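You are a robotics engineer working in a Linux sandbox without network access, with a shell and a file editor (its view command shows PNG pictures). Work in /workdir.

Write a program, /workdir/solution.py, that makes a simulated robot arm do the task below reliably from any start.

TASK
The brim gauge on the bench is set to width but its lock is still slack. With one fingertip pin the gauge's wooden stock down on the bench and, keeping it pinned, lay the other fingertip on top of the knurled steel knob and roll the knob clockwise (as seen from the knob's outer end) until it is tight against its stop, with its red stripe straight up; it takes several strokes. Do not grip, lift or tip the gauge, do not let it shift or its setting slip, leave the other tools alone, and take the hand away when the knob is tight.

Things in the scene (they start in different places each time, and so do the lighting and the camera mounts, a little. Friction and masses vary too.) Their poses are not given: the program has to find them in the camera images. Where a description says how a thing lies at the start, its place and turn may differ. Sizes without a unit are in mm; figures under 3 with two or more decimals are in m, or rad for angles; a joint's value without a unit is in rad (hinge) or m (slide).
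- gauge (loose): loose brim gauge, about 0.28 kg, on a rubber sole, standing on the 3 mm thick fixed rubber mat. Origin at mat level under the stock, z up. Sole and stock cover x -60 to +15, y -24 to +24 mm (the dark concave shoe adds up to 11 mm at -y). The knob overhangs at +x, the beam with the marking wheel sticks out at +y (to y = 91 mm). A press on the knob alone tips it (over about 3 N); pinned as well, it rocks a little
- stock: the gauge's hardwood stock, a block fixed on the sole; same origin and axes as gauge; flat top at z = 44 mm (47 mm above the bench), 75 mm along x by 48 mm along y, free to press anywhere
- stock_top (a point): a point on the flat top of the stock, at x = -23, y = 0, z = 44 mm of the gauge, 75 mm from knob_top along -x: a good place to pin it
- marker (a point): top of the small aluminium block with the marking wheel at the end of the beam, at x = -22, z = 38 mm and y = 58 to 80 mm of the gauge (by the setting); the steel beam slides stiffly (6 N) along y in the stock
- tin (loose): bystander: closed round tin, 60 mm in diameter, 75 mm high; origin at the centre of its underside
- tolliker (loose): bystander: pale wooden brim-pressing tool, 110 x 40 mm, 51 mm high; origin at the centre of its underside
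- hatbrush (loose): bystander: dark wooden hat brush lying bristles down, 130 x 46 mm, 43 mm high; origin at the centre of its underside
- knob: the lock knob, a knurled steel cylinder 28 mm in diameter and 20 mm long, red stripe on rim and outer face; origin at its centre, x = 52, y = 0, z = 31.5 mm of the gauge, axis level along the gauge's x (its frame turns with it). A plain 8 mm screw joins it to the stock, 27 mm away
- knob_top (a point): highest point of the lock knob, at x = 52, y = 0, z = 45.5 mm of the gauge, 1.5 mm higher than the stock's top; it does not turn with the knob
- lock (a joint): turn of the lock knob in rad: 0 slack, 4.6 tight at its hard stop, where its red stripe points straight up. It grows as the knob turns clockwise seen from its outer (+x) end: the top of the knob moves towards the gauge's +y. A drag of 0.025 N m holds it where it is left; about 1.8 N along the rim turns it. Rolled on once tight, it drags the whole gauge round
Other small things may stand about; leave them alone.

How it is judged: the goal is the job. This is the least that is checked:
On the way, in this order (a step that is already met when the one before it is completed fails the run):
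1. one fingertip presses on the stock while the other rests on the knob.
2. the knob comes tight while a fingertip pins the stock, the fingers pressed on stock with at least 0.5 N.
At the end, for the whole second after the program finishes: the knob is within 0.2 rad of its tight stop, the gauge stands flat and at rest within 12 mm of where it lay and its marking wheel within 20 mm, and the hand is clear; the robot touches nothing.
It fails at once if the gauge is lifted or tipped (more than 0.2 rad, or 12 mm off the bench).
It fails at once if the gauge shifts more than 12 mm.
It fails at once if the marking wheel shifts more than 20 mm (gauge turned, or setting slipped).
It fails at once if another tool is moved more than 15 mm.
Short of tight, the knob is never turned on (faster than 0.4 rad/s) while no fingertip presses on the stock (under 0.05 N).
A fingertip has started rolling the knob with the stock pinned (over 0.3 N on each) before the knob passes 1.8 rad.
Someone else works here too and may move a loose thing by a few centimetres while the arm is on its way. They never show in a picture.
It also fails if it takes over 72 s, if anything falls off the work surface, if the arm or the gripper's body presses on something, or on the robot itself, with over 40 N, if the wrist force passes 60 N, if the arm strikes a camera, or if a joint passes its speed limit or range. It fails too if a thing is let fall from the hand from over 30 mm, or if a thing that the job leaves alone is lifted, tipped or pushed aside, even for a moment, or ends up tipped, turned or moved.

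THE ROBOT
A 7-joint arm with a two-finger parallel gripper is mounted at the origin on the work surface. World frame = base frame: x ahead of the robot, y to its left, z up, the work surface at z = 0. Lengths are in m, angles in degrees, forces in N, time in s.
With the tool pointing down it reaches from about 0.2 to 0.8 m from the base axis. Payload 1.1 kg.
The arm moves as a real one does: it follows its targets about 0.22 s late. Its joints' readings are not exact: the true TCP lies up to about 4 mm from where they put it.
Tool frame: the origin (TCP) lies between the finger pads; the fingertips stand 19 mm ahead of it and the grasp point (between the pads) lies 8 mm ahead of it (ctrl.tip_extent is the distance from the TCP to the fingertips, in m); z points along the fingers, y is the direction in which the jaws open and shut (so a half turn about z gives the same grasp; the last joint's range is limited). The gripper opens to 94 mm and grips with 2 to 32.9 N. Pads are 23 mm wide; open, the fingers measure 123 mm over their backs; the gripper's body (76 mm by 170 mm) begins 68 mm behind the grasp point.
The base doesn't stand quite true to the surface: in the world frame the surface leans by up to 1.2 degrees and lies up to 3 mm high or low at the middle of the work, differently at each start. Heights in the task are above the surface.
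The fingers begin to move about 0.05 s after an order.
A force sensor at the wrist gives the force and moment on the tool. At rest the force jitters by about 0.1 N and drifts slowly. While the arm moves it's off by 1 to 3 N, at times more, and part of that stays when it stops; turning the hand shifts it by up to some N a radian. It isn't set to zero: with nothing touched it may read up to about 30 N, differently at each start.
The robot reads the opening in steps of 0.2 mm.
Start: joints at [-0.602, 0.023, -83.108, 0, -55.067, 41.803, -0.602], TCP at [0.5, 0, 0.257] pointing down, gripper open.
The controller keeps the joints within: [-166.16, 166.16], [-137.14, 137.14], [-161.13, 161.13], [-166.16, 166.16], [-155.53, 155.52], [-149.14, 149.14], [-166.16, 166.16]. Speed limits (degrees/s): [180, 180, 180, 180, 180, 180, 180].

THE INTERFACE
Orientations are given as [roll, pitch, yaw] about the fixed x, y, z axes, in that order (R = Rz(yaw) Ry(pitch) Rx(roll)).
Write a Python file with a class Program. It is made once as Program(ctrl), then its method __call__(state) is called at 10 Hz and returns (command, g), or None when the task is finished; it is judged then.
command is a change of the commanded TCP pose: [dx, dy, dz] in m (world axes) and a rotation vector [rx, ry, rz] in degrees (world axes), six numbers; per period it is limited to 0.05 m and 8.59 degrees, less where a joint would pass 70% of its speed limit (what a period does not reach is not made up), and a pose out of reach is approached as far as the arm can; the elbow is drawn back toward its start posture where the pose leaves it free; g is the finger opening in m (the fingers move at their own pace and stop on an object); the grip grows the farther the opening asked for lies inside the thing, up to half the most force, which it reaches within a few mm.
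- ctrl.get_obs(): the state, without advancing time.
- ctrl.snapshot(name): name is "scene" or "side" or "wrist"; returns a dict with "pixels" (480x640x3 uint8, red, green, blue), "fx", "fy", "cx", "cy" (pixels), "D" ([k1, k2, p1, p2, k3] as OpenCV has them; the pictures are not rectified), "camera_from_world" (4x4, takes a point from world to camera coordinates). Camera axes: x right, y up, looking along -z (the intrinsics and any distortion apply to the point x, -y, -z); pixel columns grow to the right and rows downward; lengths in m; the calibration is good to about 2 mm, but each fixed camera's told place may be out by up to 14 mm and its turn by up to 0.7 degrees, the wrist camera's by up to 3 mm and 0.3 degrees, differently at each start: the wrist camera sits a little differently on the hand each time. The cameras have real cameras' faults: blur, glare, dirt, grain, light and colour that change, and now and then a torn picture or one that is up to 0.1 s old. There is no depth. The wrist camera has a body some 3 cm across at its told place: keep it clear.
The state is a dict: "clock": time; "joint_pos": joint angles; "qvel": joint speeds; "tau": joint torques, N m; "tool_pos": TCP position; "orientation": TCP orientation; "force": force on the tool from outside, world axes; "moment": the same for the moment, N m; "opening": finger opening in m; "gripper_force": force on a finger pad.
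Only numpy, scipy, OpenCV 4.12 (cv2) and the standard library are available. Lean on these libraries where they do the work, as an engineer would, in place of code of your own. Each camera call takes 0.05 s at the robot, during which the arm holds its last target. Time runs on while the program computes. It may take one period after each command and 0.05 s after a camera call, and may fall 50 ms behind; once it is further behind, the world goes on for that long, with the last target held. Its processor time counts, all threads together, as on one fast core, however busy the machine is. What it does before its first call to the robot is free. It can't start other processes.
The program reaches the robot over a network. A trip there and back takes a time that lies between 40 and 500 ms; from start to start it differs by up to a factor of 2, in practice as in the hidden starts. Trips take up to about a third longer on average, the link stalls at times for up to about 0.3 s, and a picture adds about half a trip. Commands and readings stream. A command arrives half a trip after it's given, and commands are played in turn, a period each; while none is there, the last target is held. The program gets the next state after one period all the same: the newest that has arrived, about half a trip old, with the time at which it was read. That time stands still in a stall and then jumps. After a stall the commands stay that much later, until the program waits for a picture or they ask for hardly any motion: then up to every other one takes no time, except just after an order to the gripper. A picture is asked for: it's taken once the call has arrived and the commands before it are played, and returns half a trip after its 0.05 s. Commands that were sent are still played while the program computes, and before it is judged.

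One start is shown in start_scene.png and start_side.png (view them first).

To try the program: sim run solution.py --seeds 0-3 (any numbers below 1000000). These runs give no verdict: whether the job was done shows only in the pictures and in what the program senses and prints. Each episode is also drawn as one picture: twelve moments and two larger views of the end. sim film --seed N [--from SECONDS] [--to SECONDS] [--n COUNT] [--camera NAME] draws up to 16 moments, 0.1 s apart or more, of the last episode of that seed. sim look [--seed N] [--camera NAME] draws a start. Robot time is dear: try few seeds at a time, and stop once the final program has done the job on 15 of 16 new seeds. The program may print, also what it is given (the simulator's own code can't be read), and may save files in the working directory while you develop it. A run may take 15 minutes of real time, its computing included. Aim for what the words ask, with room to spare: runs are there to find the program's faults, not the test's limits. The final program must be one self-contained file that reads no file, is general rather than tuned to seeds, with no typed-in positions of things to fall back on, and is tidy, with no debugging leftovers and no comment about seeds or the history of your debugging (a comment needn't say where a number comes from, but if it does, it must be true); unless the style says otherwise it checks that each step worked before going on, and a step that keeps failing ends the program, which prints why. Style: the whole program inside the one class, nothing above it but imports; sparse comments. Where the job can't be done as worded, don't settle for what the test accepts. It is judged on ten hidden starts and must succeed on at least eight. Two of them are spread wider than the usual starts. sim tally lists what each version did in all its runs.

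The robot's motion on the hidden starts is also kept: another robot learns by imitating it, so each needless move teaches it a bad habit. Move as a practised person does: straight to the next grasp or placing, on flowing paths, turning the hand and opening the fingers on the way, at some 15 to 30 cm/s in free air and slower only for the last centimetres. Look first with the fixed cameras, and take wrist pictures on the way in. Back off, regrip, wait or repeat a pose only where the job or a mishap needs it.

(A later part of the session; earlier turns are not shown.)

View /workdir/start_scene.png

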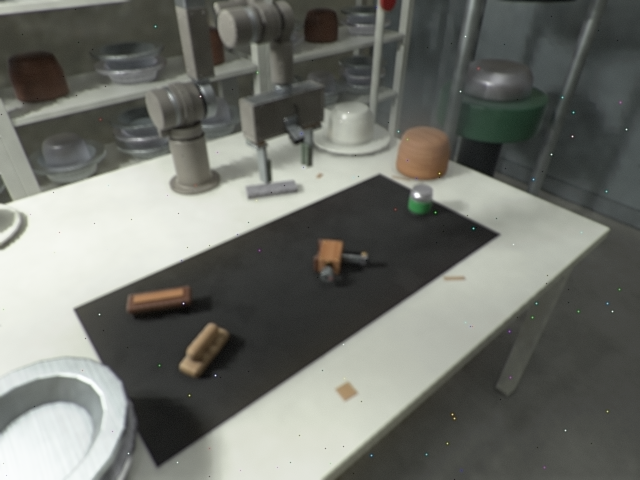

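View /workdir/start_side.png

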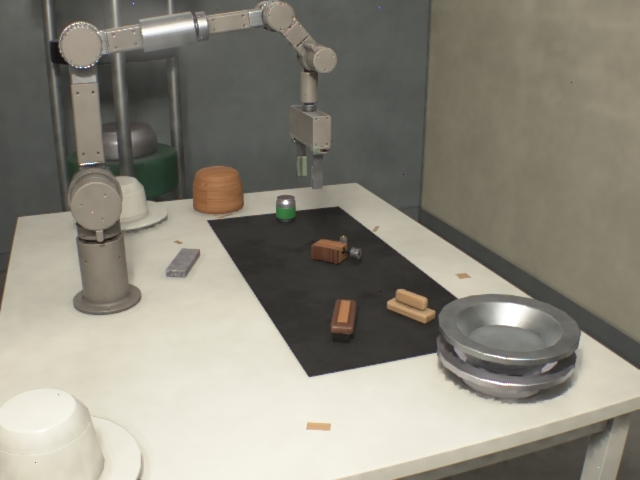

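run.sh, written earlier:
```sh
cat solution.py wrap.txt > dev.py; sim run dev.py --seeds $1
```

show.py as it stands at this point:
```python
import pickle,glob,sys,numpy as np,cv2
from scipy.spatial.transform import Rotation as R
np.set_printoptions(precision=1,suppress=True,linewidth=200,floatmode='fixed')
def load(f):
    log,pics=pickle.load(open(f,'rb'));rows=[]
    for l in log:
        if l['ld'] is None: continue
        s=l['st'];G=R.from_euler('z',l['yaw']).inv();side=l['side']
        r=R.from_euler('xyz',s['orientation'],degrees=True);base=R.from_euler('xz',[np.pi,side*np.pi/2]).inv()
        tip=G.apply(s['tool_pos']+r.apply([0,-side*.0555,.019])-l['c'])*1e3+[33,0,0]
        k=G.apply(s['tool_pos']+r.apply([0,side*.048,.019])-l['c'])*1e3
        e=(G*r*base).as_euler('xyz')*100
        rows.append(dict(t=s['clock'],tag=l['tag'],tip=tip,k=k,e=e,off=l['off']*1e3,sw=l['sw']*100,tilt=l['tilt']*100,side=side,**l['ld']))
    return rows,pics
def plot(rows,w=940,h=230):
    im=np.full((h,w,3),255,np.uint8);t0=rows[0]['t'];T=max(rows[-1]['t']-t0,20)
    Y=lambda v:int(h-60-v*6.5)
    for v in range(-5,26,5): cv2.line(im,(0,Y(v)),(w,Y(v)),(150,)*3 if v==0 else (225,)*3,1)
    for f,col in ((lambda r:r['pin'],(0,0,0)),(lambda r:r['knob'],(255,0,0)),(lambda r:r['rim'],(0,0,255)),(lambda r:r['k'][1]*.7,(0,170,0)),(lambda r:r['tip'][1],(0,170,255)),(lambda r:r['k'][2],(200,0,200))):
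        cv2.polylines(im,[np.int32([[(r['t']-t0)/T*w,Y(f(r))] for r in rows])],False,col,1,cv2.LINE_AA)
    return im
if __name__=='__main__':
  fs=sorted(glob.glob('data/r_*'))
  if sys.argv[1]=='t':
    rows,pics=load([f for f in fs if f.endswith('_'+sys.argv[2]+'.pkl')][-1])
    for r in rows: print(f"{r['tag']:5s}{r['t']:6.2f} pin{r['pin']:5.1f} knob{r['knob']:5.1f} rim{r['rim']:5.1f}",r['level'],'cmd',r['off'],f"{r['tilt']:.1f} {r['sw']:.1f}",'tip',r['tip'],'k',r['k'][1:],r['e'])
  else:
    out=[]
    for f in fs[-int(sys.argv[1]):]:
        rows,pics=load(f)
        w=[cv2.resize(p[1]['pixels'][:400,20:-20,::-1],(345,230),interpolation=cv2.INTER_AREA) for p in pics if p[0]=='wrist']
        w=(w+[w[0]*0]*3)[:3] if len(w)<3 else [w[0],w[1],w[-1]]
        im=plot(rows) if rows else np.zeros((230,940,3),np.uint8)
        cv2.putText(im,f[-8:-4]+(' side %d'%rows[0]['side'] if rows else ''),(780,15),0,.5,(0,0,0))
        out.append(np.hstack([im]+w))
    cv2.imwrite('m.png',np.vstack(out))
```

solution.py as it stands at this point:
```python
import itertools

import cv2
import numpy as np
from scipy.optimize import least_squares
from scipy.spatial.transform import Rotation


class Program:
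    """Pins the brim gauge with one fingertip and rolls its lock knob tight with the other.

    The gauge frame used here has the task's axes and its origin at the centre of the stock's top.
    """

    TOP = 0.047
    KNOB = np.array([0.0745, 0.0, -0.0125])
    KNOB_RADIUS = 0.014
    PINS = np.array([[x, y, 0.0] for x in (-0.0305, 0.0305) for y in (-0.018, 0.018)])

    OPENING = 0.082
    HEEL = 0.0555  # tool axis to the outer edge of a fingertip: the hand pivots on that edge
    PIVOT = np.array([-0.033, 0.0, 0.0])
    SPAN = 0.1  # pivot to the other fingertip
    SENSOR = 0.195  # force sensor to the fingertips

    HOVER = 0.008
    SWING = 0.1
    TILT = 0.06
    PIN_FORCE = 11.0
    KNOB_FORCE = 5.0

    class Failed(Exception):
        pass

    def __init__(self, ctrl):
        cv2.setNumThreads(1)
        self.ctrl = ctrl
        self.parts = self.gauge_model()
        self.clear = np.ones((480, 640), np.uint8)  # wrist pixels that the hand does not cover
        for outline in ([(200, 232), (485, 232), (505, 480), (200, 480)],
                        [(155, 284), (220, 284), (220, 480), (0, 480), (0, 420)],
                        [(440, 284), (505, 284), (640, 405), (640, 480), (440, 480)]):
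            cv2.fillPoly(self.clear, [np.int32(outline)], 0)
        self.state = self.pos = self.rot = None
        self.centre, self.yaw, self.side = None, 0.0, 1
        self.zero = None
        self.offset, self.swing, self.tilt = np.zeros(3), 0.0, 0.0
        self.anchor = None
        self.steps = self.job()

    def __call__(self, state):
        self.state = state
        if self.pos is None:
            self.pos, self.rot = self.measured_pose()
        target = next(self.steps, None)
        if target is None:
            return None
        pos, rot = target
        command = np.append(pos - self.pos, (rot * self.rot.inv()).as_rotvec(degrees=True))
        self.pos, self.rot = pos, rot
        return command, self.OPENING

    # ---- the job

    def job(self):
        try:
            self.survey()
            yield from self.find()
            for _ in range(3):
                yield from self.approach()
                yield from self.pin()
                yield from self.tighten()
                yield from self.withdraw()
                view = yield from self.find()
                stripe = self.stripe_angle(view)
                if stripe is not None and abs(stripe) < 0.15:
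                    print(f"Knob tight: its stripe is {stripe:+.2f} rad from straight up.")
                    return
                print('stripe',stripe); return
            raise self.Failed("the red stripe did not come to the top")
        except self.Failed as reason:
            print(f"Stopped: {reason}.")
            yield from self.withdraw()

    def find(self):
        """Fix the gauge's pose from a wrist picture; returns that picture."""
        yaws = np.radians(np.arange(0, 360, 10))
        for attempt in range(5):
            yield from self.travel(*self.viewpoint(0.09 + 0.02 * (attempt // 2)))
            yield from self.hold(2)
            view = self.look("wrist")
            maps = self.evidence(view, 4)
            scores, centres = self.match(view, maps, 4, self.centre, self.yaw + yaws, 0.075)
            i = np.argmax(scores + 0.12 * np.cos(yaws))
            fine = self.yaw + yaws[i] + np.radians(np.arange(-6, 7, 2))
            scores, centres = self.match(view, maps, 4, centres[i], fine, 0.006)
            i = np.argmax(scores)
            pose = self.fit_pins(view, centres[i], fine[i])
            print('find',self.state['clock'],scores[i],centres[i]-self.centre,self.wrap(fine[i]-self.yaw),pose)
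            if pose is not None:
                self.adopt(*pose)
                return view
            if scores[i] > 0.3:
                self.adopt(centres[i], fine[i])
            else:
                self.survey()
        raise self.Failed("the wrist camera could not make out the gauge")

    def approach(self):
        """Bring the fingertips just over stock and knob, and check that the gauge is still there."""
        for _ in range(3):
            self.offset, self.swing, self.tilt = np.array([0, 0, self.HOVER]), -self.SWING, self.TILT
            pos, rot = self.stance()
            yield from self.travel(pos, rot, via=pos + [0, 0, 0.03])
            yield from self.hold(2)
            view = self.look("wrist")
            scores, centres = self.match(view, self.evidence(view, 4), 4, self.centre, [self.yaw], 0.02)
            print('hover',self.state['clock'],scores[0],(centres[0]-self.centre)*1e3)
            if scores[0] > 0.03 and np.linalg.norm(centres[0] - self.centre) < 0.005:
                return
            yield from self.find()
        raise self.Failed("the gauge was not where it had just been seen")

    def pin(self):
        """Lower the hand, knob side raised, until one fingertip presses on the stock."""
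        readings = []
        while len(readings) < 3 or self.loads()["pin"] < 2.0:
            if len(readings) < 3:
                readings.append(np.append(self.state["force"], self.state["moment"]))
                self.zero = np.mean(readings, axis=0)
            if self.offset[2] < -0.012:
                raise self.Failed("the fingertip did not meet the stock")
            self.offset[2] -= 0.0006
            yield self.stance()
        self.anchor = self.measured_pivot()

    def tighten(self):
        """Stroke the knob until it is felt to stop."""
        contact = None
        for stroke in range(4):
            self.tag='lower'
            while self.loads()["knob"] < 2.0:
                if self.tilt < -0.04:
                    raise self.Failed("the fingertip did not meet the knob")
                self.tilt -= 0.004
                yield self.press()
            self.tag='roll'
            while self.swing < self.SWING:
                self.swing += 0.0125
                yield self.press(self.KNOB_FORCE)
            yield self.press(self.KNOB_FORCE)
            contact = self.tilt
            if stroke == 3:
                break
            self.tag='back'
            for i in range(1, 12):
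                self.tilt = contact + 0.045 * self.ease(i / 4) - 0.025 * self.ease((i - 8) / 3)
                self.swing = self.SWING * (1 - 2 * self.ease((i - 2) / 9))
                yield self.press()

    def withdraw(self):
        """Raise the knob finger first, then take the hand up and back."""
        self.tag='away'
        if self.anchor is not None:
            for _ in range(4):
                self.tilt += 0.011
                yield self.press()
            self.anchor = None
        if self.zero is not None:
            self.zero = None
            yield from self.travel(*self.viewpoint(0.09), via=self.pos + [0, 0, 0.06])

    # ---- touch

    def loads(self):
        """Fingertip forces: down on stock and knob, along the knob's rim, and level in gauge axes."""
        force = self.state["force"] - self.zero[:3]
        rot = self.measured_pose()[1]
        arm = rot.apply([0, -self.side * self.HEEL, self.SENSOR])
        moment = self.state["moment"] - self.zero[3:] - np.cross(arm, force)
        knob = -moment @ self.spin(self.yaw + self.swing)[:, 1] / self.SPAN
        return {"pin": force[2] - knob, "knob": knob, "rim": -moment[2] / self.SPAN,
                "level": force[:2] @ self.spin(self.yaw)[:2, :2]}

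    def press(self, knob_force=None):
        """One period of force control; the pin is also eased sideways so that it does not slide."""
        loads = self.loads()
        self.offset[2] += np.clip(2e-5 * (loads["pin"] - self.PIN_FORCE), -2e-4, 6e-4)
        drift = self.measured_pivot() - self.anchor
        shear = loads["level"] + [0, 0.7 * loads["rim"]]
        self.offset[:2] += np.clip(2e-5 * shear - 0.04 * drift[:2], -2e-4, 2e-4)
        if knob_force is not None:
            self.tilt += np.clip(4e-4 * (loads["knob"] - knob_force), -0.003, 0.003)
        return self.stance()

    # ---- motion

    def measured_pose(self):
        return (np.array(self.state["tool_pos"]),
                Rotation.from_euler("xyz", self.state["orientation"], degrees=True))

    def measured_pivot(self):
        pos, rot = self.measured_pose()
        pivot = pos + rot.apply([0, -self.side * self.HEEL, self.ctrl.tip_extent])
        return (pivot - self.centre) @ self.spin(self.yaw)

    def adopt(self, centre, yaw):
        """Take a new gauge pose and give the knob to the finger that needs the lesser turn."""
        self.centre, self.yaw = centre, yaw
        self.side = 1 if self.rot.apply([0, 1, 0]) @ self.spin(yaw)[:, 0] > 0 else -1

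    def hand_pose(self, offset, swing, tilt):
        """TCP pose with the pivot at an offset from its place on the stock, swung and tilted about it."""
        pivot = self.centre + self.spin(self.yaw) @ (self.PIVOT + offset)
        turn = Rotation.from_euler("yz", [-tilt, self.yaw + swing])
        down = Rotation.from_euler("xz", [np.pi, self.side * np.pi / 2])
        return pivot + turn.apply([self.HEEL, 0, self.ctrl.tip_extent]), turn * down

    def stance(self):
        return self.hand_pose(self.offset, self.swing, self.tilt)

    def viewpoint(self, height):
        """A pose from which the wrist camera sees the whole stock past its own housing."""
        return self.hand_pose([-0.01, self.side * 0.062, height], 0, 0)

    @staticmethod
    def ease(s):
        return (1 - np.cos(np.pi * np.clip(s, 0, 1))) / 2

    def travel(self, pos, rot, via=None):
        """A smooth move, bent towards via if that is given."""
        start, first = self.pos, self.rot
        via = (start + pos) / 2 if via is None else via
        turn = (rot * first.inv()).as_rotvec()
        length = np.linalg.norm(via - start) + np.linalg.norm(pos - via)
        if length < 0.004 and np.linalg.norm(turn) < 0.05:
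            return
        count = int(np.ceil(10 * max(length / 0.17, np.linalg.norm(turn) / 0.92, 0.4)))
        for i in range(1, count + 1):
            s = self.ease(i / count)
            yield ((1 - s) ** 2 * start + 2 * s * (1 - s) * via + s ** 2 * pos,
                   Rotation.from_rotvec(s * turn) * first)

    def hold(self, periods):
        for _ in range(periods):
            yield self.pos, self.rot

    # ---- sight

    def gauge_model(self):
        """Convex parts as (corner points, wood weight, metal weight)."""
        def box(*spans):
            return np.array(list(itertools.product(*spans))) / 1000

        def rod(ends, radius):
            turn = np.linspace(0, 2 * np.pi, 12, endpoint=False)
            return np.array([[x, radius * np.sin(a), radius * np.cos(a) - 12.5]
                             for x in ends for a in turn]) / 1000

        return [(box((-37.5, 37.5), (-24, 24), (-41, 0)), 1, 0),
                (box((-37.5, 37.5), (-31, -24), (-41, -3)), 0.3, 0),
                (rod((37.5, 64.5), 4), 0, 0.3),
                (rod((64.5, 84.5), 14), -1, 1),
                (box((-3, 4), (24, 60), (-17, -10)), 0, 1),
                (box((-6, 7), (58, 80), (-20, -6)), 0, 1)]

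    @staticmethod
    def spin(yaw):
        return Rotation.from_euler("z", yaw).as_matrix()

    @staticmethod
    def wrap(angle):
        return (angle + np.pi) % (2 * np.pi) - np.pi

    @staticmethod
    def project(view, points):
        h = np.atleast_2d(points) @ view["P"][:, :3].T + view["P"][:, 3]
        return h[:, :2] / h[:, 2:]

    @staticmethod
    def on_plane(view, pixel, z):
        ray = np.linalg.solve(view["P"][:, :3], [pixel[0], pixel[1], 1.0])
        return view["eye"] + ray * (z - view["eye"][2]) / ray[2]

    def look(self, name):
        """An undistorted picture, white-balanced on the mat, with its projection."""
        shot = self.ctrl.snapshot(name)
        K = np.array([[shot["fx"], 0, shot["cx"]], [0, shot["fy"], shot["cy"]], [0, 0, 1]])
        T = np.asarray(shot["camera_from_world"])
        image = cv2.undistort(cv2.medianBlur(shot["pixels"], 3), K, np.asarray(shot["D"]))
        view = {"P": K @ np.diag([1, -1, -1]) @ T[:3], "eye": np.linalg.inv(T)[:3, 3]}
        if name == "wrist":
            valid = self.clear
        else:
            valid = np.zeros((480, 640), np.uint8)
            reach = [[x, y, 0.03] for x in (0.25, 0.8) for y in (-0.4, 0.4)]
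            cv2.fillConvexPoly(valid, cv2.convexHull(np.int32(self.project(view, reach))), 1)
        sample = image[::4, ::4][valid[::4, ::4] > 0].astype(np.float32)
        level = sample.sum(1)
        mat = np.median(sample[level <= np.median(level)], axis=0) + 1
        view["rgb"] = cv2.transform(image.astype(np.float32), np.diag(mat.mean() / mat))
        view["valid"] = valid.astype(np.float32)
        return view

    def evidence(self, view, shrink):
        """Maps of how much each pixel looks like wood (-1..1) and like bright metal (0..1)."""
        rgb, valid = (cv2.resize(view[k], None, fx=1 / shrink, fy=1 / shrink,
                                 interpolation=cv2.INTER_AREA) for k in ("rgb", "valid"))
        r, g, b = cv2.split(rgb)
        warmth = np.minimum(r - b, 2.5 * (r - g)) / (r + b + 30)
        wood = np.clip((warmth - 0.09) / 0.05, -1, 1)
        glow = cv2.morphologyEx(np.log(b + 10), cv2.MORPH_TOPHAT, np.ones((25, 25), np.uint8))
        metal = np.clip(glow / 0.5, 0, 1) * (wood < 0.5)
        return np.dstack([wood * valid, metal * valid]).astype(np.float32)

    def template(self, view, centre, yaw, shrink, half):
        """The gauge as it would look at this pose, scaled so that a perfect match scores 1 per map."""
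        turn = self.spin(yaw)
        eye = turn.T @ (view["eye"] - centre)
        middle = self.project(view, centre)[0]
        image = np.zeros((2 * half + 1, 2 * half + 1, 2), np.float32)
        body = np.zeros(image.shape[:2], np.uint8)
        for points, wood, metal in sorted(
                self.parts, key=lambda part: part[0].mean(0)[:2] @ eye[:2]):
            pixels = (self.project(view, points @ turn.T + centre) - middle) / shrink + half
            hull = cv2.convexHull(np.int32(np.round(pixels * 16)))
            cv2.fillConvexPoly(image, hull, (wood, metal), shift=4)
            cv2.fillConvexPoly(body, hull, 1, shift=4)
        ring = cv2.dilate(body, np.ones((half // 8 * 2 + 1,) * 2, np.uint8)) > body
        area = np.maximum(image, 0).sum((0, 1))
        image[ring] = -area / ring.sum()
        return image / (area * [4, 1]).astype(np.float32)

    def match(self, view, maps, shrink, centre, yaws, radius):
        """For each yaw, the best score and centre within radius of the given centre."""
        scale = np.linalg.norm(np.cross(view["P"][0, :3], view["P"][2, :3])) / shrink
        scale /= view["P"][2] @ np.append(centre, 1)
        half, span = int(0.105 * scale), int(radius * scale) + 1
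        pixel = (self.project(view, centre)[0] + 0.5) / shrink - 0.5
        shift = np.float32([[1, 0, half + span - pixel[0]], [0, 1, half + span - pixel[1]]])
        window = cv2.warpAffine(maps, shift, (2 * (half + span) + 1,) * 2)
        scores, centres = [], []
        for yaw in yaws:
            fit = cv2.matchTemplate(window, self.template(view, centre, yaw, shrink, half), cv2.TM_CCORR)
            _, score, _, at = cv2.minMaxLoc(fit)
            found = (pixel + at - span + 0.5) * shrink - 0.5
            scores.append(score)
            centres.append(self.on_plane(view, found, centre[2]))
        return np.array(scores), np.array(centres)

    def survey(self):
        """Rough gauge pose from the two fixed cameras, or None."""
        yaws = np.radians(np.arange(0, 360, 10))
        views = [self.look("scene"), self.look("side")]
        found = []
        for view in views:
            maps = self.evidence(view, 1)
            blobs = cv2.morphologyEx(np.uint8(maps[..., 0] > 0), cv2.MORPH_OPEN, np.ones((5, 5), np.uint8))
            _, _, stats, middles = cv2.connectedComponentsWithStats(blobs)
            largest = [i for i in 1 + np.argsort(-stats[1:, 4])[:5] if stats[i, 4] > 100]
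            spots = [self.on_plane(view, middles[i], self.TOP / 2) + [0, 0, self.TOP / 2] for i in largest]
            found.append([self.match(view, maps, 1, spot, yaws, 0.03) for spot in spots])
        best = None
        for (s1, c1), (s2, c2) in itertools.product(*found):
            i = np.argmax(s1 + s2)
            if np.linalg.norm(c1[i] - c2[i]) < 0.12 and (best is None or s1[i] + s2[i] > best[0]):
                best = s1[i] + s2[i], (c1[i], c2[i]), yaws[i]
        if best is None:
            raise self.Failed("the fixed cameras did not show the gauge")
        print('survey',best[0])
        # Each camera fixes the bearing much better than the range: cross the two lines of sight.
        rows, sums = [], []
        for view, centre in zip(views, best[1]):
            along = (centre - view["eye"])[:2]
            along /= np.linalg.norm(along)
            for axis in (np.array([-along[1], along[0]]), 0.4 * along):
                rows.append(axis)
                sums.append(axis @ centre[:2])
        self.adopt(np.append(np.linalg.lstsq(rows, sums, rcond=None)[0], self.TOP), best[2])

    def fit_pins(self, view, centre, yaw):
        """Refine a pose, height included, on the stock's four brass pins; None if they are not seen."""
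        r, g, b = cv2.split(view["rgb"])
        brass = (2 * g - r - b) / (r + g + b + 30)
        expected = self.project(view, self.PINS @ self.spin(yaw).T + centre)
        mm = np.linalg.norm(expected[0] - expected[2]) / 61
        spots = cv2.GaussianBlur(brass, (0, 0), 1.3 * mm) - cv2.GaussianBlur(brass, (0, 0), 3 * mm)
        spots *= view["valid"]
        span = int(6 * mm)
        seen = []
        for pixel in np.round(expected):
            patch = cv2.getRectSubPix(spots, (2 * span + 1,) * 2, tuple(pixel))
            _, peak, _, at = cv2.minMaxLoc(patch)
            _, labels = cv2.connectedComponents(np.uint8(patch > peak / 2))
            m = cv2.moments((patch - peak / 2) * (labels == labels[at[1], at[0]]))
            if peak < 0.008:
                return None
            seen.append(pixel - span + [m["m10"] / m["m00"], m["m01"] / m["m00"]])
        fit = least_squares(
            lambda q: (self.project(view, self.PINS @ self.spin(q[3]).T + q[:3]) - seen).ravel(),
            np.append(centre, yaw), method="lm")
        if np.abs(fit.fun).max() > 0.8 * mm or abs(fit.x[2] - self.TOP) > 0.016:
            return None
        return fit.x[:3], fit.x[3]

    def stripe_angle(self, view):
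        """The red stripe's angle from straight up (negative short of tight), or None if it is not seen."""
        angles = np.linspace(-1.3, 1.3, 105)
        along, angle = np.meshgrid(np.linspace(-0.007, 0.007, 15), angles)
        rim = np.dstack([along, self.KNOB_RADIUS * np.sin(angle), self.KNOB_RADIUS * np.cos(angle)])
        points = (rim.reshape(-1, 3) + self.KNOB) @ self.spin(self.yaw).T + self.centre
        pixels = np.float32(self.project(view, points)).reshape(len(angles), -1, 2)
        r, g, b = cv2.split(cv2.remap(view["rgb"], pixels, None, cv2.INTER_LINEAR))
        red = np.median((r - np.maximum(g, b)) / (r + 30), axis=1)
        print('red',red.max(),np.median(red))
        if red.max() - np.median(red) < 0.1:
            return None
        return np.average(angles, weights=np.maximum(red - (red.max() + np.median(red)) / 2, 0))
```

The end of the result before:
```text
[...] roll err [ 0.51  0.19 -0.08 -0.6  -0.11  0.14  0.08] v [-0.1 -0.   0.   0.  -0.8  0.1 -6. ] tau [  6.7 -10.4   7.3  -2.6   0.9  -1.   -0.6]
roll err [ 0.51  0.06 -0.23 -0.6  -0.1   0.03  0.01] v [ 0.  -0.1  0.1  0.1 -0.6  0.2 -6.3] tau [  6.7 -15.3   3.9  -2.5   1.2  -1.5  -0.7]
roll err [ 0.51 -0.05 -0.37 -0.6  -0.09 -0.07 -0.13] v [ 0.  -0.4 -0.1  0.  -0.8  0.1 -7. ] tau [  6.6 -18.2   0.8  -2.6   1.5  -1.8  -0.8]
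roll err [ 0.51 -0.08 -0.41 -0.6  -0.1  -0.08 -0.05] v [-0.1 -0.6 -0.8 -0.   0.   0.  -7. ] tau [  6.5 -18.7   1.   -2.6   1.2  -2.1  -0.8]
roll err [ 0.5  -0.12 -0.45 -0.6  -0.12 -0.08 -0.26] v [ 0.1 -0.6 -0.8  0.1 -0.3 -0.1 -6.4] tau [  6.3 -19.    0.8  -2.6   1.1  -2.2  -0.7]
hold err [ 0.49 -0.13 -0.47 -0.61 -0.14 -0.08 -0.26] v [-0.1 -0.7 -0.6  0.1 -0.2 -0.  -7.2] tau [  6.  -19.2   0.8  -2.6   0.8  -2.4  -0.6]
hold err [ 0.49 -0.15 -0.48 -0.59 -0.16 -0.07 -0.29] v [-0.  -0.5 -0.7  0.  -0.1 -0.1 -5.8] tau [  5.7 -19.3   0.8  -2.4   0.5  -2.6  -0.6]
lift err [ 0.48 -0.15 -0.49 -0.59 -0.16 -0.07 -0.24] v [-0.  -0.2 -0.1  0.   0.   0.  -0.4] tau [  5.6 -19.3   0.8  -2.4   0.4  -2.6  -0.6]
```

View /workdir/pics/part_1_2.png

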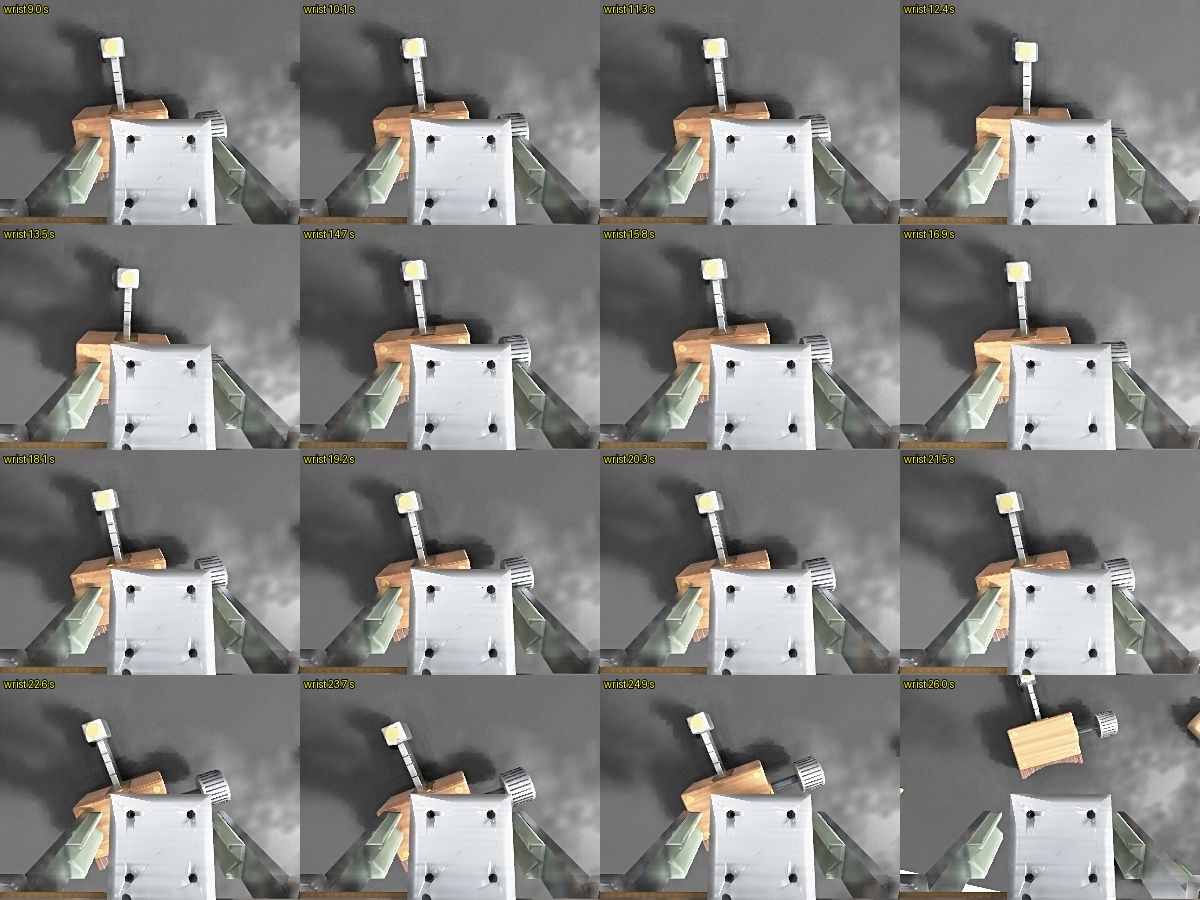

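```bash
cd /workdir; cat > kin.py <<'E'
import pickle,glob,numpy as np
from scipy.spatial.transform import Rotation as R
from scipy.optimize import least_squares
np.set_printoptions(precision=4,suppress=True,linewidth=220)
logs=[pickle.load(open(f,'rb'))[0] for f in sorted(glob.glob('data/r_*'))[:3]]
S=[l['st'] for g in logs for l in g][::3]
Q=np.radians([s['joint_pos'] for s in S]);P=np.array([s['tool_pos'] for s in S])
AX=np.array([[0,0,1],[0,1,0],[0,-1,0],[0,0,1],[0,-1,0],[0,1,0],[0,0,1.]])
def fk(q,L):
    r=R.identity(len(q));p=np.zeros((len(q),3));fr=[]
    for i in range(7):
        fr.append((p.copy(),r.apply(AX[i])))
        r=r*R.from_rotvec(q[:,i:i+1]*AX[i]);p=p+r.apply(L[i])
    J=np.stack([np.c_[np.cross(a,p-o),a] for o,a in fr],2)
    return p,r,J
idx=[(0,0),(0,2),(1,0),(1,2),(2,0),(2,1),(3,0),(3,1),(3,2),(4,0),(4,2),(5,0),(5,1),(6,2),(6,0),(6,1)]
def mk(x):
    L=np.zeros((7,3))
    for v,i in zip(x,idx):L[i]=v
    return L
A=np.stack([fk(Q,mk(e))[0].ravel() for e in np.eye(len(idx))],1)
x=np.linalg.lstsq(A,P.ravel(),rcond=None)[0];L=mk(x);print(L,np.abs(A@x-P.ravel()).max())
import solution
runs=[]
for g in logs[1:]:
    p=solution.Program.__new__(solution.Program);p.ctrl=type('c',(),{'tip_extent':.019})
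    rows=[]
    for l in g:
        if l['ld'] is None: continue
        p.centre,p.yaw,p.side=l['c'],l['yaw'],l['side'];pc,rc=p.hand_pose(l['off'],l['sw'],l['tilt']);rows.append((l['st'],pc,rc))
    runs.append(rows)
log,pics,_=pickle.load(open(sorted(glob.glob('data/e_*'))[-1],'rb'))
runs.append([(log[k][1],log[k+1][2],R.from_quat(log[k+1][3])) for k in range(24,len(log)-15)])
for rows in runs:
    q=np.radians([r[0]['joint_pos'] for r in rows]);tau=np.array([r[0]['tau'] for r in rows]);v=np.array([r[0]['qvel'] for r in rows])
    W=np.array([np.r_[r[0]['force'],r[0]['moment']] for r in rows]);W-=W[:3].mean(0)
    p,r,J=fk(q,L);r0=r[0]
    X=np.c_[p,(r*r0.inv()).as_rotvec()*.1];C=np.array([np.r_[x[1],(x[2]*r0.inv()).as_rotvec()*.1] for x in rows]);J[:,3:]*=.1
    i0=np.argmax(W[:,2]>3)+3;n=np.arange(i0,len(rows))
    cols=[(C[n-k]-C[n-3]).ravel() for k in (1,2,4,5,6,7)]+[(J[n,:,i]*(tau[n,i]-tau[n,i].mean())[:,None]).ravel() for i in range(7)]+[np.tile(e,len(n)) for e in np.eye(6)]
    A=np.stack(cols,1);b=(X[n]-C[n-3]).ravel();x=np.linalg.lstsq(A,b,rcond=None)[0]
    print('fir',x[:6].round(2),'K',(-1/x[6:13]).round(0),'res mm',(A@x-b).reshape(-1,6).std(0)*1e3)
    J[:,3:]*=10
    Wt=W.copy();Wt[:,3:]+=np.cross(r.apply([0,0,-.176]),W[:,:3])
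    t=tau+np.einsum('nij,ni->nj',J,Wt);vq=np.gradient(q,axis=0)
    fr=[]
    for i in range(7):
        a=t[n,i][vq[n,i]>2e-4];b=t[n,i][vq[n,i]<-2e-4];fr.append((np.median(a)-np.median(b))/2)
    print('   fric',np.round(fr,2),'dead deg',np.degrees(-np.array(fr)*x[6:13]).round(2))
# IK split
for g in logs:
    q=np.radians([l['st']['joint_pos'] for l in g]);p,r,J=fk(q,L);dq=np.diff(q,axis=0)
    pr=np.array([np.linalg.pinv(j)@j@d for j,d in zip(J,dq)]);print('null share',np.abs(pr-dq).sum(0)/np.abs(dq).sum(0))
E
python3 kin.py 2>&1 | grep -v -i warn
```

```text
[[ 0.      0.      0.2528]
 [ 0.      0.      0.325 ]
 [ 0.      0.0109  0.    ]
 [ 0.     -0.0028  0.421 ]
 [-0.      0.      0.1228]
 [ 0.     -0.0028  0.    ]
 [ 0.      0.      0.2791]] 1.1102230246251565e-15
fir [0.03 0.03 0.29 0.25 0.02 0.09] K [1639. 1946. 1119.  377.  394.  327.   89.] res mm [0.1819 0.2602 0.1988 0.0762 0.0821 0.1625]
   fric [9.03 9.84 5.76 1.68 1.27 0.83 0.23] dead deg [0.32 0.29 0.3  0.26 0.18 0.15 0.15]
fir [ 0.06 -0.17  0.19  0.28  0.07  0.1 ] K [1707. 1737.  964.  457.  497.  238.  139.] res mm [1.2416 1.6347 0.5506 0.4334 0.285  0.504 ]
   fric [9.02 9.98 5.78 1.63 1.28 0.92 0.23] dead deg [0.3  0.33 0.34 0.2  0.15 0.22 0.09]
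fir [-0.01  0.26  0.16  0.16 -0.    0.09] K [1714. 2477. 1406.  416.  342.  412.  104.] res mm [0.1509 0.2615 0.1081 0.0481 0.0523 0.1336]
   fric [8.6  9.85 5.54 1.73 1.23 0.84 0.23] dead deg [0.29 0.23 0.23 0.24 0.21 0.12 0.13]
null share [0.0008 0.0046 0.0188 0.0001 0.0405 0.0972 0.0001]
null share [0.0002 0.0145 0.0228 0.0001 0.1689 0.0629 0.    ]
null share [0.0003 0.0094 0.0494 0.0001 0.0868 0.0899 0.    ]
```

```bash
cd /workdir; python3 - <<'E'
s=open('solution.py').read()
def between(a,b,new):
    global s
    i=s.index(a);j=s.index(b,i);s=s[:i]+new+s[j:]
between('    HOVER = 0.008','    class Failed','''    STROKE = 0.0088  # the rolling fingertip goes this far to either side of the knob's top
    PRESS = 20.0  # both fingertips together
    KNOB_FORCE = 6.5

    # Arm model identified from joint readings: axes, links, servo stiffness, dry friction.
    AXES = np.array([[0, 0, 1], [0, 1, 0], [0, -1, 0], [0, 0, 1], [0, -1, 0], [0, 1, 0], [0, 0, 1.0]])
    LINKS = np.array([0.2528, 0.325, 0.0, 0.421, 0.1228, 0.0, 0.2791])
    STIFFNESS = np.array([1700.0, 2200, 1300, 400, 380, 370, 100])
    FRICTION = np.array([8.8, 9.8, 5.6, 1.65, 1.25, 0.85, 0.23])

''')
s=s.replace('''        self.anchor = None
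        self.steps''','''        self.anchor = None
        self.drag = np.zeros(7)
        self.play = self.play_at_touch = self.last_turn = None
        self.steps''')
s=s.replace('''        self.state = state
        if self.pos is None:
            self.pos, self.rot = self.measured_pose()
''','''        previous, self.state = self.state, state
        if previous is None:
            self.pos, self.rot = self.measured_pose()
        else:
            self.track_friction(previous)
''')
between('    def find(self)','    # ---- touch','''    def find(self):
        """Fix the gauge's pose from a wrist picture; returns that picture."""
        for attempt in range(5):
            yield from self.travel(*self.viewpoint(0.09 + 0.02 * (attempt // 2)))
            yield from self.hold(2)
            view = self.look("wrist")
            score, centre, yaw = self.outline_pose(view, np.arange(-180, 180, 10), 0.075)
            pose = self.fit_pins(view, centre, yaw, 4)
            print('find',self.state['clock'],score,centre-self.centre,self.wrap(yaw-self.yaw),pose)
            if pose is not None:
                self.adopt(*pose)
                return view
            if score > 0.3:
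                self.adopt(centre, yaw)
            else:
                self.survey()
        raise self.Failed("the wrist camera could not make out the gauge")

    def approach(self):
        """Bring the fingertips over stock and knob, with a last look in case the gauge was moved."""
        self.swing, self.tilt = -self.STROKE / self.SPAN, 0.06
        for attempt in range(4):
            yield from self.travel(*self.hand_pose([0, self.side * 0.02, 0.02], 0, self.tilt))
            yield from self.hold(2)
            view = self.look("wrist")
            score, centre, yaw = self.outline_pose(view, [0], 0.04)
            pose = self.fit_pins(view, centre, self.yaw, 2)
            print('hover',self.state['clock'],score,(centre-self.centre)*1e3,pose and ((pose[0]-self.centre)*1e3,pose[1]-self.yaw))
            if pose is not None and np.linalg.norm(pose[0] - self.centre) < 0.008:
                self.adopt(*pose)
                self.offset = np.array([0, 0, 0.007])
                yield from self.travel(*self.stance())
                return
            if attempt % 2:
                yield from self.find()
        raise self.Failed("the gauge was not where it had just been seen")

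    def pin(self):
        """Lower the hand, knob side raised, until one fingertip presses on the stock."""
        self.tag='pin'
        readings = []
        for period in itertools.count():
            if period < 6:
                readings.append(np.append(self.state["force"], self.state["moment"]))
                self.zero = np.mean(readings[-3:], axis=0)
            felt = self.loads()["total"]
            if felt > 2.5:
                break
            if felt < 1.0:
                self.play_at_touch = self.drag
            if self.offset[2] < -0.012:
                raise self.Failed("the fingertip did not meet the stock")
            self.offset[2] -= 0.0006
            yield self.stance()
        self.anchor = self.measured_pivot()
        self.offset[2] = self.anchor[2] - self.PIVOT[2] - 0.0003
        self.play, self.last_turn = self.play_at_touch, (self.swing, self.tilt)

    def land(self):
        """Tilt about the pinning fingertip until the other rests on the knob."""
        self.tag='land'
        while self.loads()["knob"] < 2.5:
            if self.tilt < -0.04:
                raise self.Failed("the fingertip did not meet the knob")
            self.tilt -= 0.003
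            yield self.press()
        self.tilt += 0.005

    def roll(self):
        """One stroke; returns True if the knob was felt to stop."""
        self.tag='roll'
        end = self.swing_to(self.STROKE)
        while self.swing < end:
            self.swing = min(self.swing + 0.009, end)
            self.tilt += np.clip(2e-4 * (self.loads()["knob"] - self.KNOB_FORCE), -0.001, 0.001)
            yield self.press(rolling=True)
            end = self.swing_to(self.STROKE)
        return False

    def recover(self):
        """Lift the rolling fingertip and swing it back for the next stroke."""
        self.tag='back'
        tilt, start, end = self.tilt, self.swing, self.swing_to(-self.STROKE)
        for i in range(1, 15):
            self.tilt = tilt + 0.03 * self.ease(i / 4) - 0.018 * self.ease((i - 10) / 4)
            self.swing = start + (end - start) * self.ease((i - 2) / 12)
            yield self.press()

    def tighten(self):
        """Stroke the knob until it is felt to stop."""
        for stroke in range(4):
            if stroke:
                yield from self.recover()
            yield from self.land()
            if (yield from self.roll()):
                return

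    def withdraw(self):
        """Raise the rolling fingertip first, then take the hand up and back."""
        self.tag='away'
        if self.anchor is not None:
            for _ in range(4):
                self.tilt += 0.008
                yield self.press()
            self.anchor = None
        if self.zero is not None:
            self.zero = None
            yield from self.travel(*self.viewpoint(0.09), via=self.pos + [0, 0, 0.06])

''')
s=s.replace('return {"pin": force[2] - knob,','return {"total": force[2], "pin": force[2] - knob,')
between('    def press(self','    # ---- motion','''    def press(self, rolling=False):
        """One period of force control; the pin is also eased sideways so that it does not slide."""
        loads = self.loads()
        self.offset[2] += np.clip(1.5e-5 * (loads["total"] - self.PRESS), -1e-4, 4e-4)
        drift = self.measured_pivot() - self.anchor
        shear = loads["level"] + [0, loads["rim"]]
        self.offset[:2] += np.clip(2.5e-5 * shear - 0.08 * drift[:2], -3e-4, 3e-4)

        # In contact each joint trails its target by (friction + load) / stiffness: lead it by that.
        pos, rot = self.stance()
        jacobian = self.jacobian()
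        before, after = (self.hand_pose(self.offset, *self.last_turn), (pos, rot))
        self.last_turn = self.swing, self.tilt
        step = np.append(after[0] - before[0], (after[1] * before[1].inv()).as_rotvec())
        slack = self.FRICTION / self.STIFFNESS
        self.play = np.clip(self.play + np.linalg.pinv(jacobian) @ step / (0.15 * slack), -1, 1)
        on_knob = self.spin(self.yaw) @ [0, -2.0, self.KNOB_FORCE] * rolling
        on_pin = np.array([0, 0, self.PRESS - on_knob[2]])
        arms = rot.apply([[0, self.side * y, self.ctrl.tip_extent] for y in (-self.HEEL, self.SPAN - self.HEEL)])
        wrench = np.append(on_pin + on_knob, np.cross(arms, [on_pin, on_knob]).sum(0))
        torque = 0.85 * self.FRICTION * (self.play - self.play_at_touch) - jacobian.T @ wrench
        lead = jacobian @ (torque / self.STIFFNESS)
        return pos + lead[:3], Rotation.from_rotvec(lead[3:]) * rot

    def track_friction(self, previous):
        """Keep each joint's friction torque as a share (-1..1) of what it takes to slide."""
        speed = np.asarray(self.state["qvel"])
        wound = self.drag + (self.state["tau"] - previous["tau"]) / self.FRICTION
        self.drag = np.where(np.abs(speed) > 0.6, np.sign(speed), np.clip(wound, -1, 1))

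    def jacobian(self):
        turn, point, joints = np.eye(3), np.zeros(3), []
        for axis, link, angle in zip(self.AXES, self.LINKS, np.radians(self.state["joint_pos"])):
            joints.append((turn @ axis, point))
            turn = turn @ cv2.Rodrigues(axis * angle)[0]
            point = point + turn[:, 2] * link
        return np.array([np.append(np.cross(axis, point - at), axis) for axis, at in joints]).T

''')
s=s.replace('''    def adopt(self''','''    def swing_to(self, y):
        """The swing that puts the rolling fingertip at this y of the gauge."""
        return (y - self.measured_pivot()[1]) / self.SPAN

    def adopt(self''')
between('    def fit_pins','    def stripe_angle','''    def outline_pose(self, view, turns, radius):
        """Score, centre and yaw of the best match near the present pose, over turns in degrees."""
        maps = self.evidence(view, 4)
        turns = np.radians(turns)
        scores, centres = self.match(view, maps, 4, self.centre, self.yaw + turns, radius)
        i = np.argmax(scores + 0.12 * np.cos(turns))
        yaws = self.yaw + turns[i] + np.radians(np.arange(-6, 7, 2))
        scores, centres = self.match(view, maps, 4, centres[i], yaws, 0.006)
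        i = np.argmax(scores)
        return scores[i], centres[i], yaws[i]

    def fit_pins(self, view, centre, yaw, least):
        """Refine a pose on the stock's brass pins; None unless at least so many are seen."""
        r, g, b = cv2.split(view["rgb"])
        brass = (2 * g - r - b) / (r + g + b + 30)
        expected = self.project(view, self.PINS @ self.spin(yaw).T + centre)
        mm = np.linalg.norm(expected[0] - expected[2]) / 61
        spots = cv2.GaussianBlur(brass, (0, 0), 1.3 * mm) - cv2.GaussianBlur(brass, (0, 0), 3 * mm)
        spots *= view["valid"]
        span = int(5 * mm)
        pins, seen = [], []
        for pin, pixel in zip(self.PINS, np.round(expected)):
            patch = cv2.getRectSubPix(spots, (2 * span + 1,) * 2, tuple(pixel))
            _, peak, _, at = cv2.minMaxLoc(patch)
            if peak < 0.008 or cv2.getRectSubPix(view["valid"], (3, 3), tuple(pixel)).min() < 1:
                continue
            _, labels = cv2.connectedComponents(np.uint8(patch > peak / 2))
            m = cv2.moments((patch - peak / 2) * (labels == labels[at[1], at[0]]))
            pins.append(pin)
            seen.append(pixel - span + [m["m10"] / m["m00"], m["m01"] / m["m00"]])
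        if len(pins) < least:
            return None

        def misfit(q):
            errors = self.project(view, np.array(pins) @ self.spin(q[3]).T + q[:3]) - seen
            return np.append(errors / mm, (q[2] - centre[2]) * (1000 if len(pins) == 2 else 0))

        fit = least_squares(misfit, np.append(centre, yaw), method="lm")
        if np.abs(fit.fun).max() > 0.7 or abs(fit.x[2] - self.TOP) > 0.016:
            return None
        return fit.x[:3], fit.x[3]

''')
s=s.replace("if stripe is not None and abs(stripe) < 0.15:","if stripe is not None and abs(stripe) < 0.15:")
open('solution.py','w').write(s)
E
sed -i 's/Y=lambda v:int(h-60-v\*6.5)/Y=lambda v:int(h-50-v*5.5)/; s/range(-5,26,5)/range(-5,31,5)/; s/,20)$/,24)/' show.py
sh run.sh 1-3; python3 show.py 3
```

View /workdir/m.png

```text
seed 1: ran (24.93 s, 0.52 s of it while the program computed)
  peaks (forces smoothed over 0.04 s; joint_speed as a share of its limit): {'wrist_N': 24.84, 'joint_speed': 0.14}
  printed:
    survey 1.6493322849273682
    find 1.4667 0.9061494469642639 [-0.0054  0.0075 -0.    ] -0.03490658503988664 (array([0.5873, 0.0511, 0.0479]), np.float64(1.693026151188492))
    hover 2.3917 0.5184078216552734 [4.7568 0.7818 0.    ] (array([ 0.8744, -0.2252, -0.0112]), np.float64(0.0014133618060145903))
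    find 23.4 0.804749608039856 [0. 0. 0.] 0.03490658503988664 (array([0.5871, 0.0509, 0.0476]), np.float64(1.690640813186347))
    red 0.506715 -0.033983525
    Knob tight: its stripe is -0.01 rad from straight up.
    id 9801
seed 2: ran (26.24 s, 0.53 s of it while the program computed)
  peaks (forces smoothed over 0.04 s; joint_speed as a share of its limit): {'wrist_N': 24.62, 'joint_speed': 0.18}
  printed:
    survey 1.970785140991211
    find 1.6917 0.8946627378463745 [-0.0085 -0.0123 -0.    ] 0.10471975511965947 (array([ 0.5907, -0.0882,  0.0464]), np.float64(4.974211269911766))
    hover 2.575 0.6101723909378052 [ 5.4654 -1.9796 -0.    ] (array([0.9207, 0.3522, 0.0693]), np.float64(-0.0032710355482556963))
    find 24.6917 0.7074935436248779 [ 0.  0. -0.] 0.06981317007977328 (array([ 0.5902, -0.0889,  0.0468]), np.float64(5.050060862151614))
    red 0.32453424 -0.020938816
    Knob tight: its stripe is +0.04 rad from straight up.
    id 159
seed 3: ran (25.81 s, 0.62 s of it while the program computed)
  peaks (forces smoothed over 0.04 s; joint_speed as a share of its limit): {'wrist_N': 30.26, 'joint_speed': 0.44}
  printed:
    survey 1.9901783466339111
    find 1.7 0.9143523573875427 [-0.0028  0.0133 -0.    ] -0.03490658503988664 (array([0.4691, 0.0576, 0.0463]), np.float64(3.9807212874983526))
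    hover 2.5917 0.6941885948181152 [ 0.1411 -2.3237 -0.    ] (array([ 0.2469, -0.3379,  0.0273]), np.float64(0.0025118227807556792))
    find 23.825 0.8753324747085571 [-0.0015  0.0014 -0.    ] 0.03490658503988664 None
    find 24.2833 0.8578484058380127 [0. 0. 0.] 0.034906585039886195 (array([0.4682, 0.0583, 0.0469]), np.float64(4.0270894923807194))
    red 0.50487953 -0.01868285
    Knob tight: its stripe is -0.00 rad from straight up.
    id 4603
seed 1 drawn, picture: /workdir/pics/film_20_1.png
seed 2 drawn, picture: /workdir/pics/film_20_2.png
seed 3 drawn, picture: /workdir/pics/film_20_3.png
3 run
```

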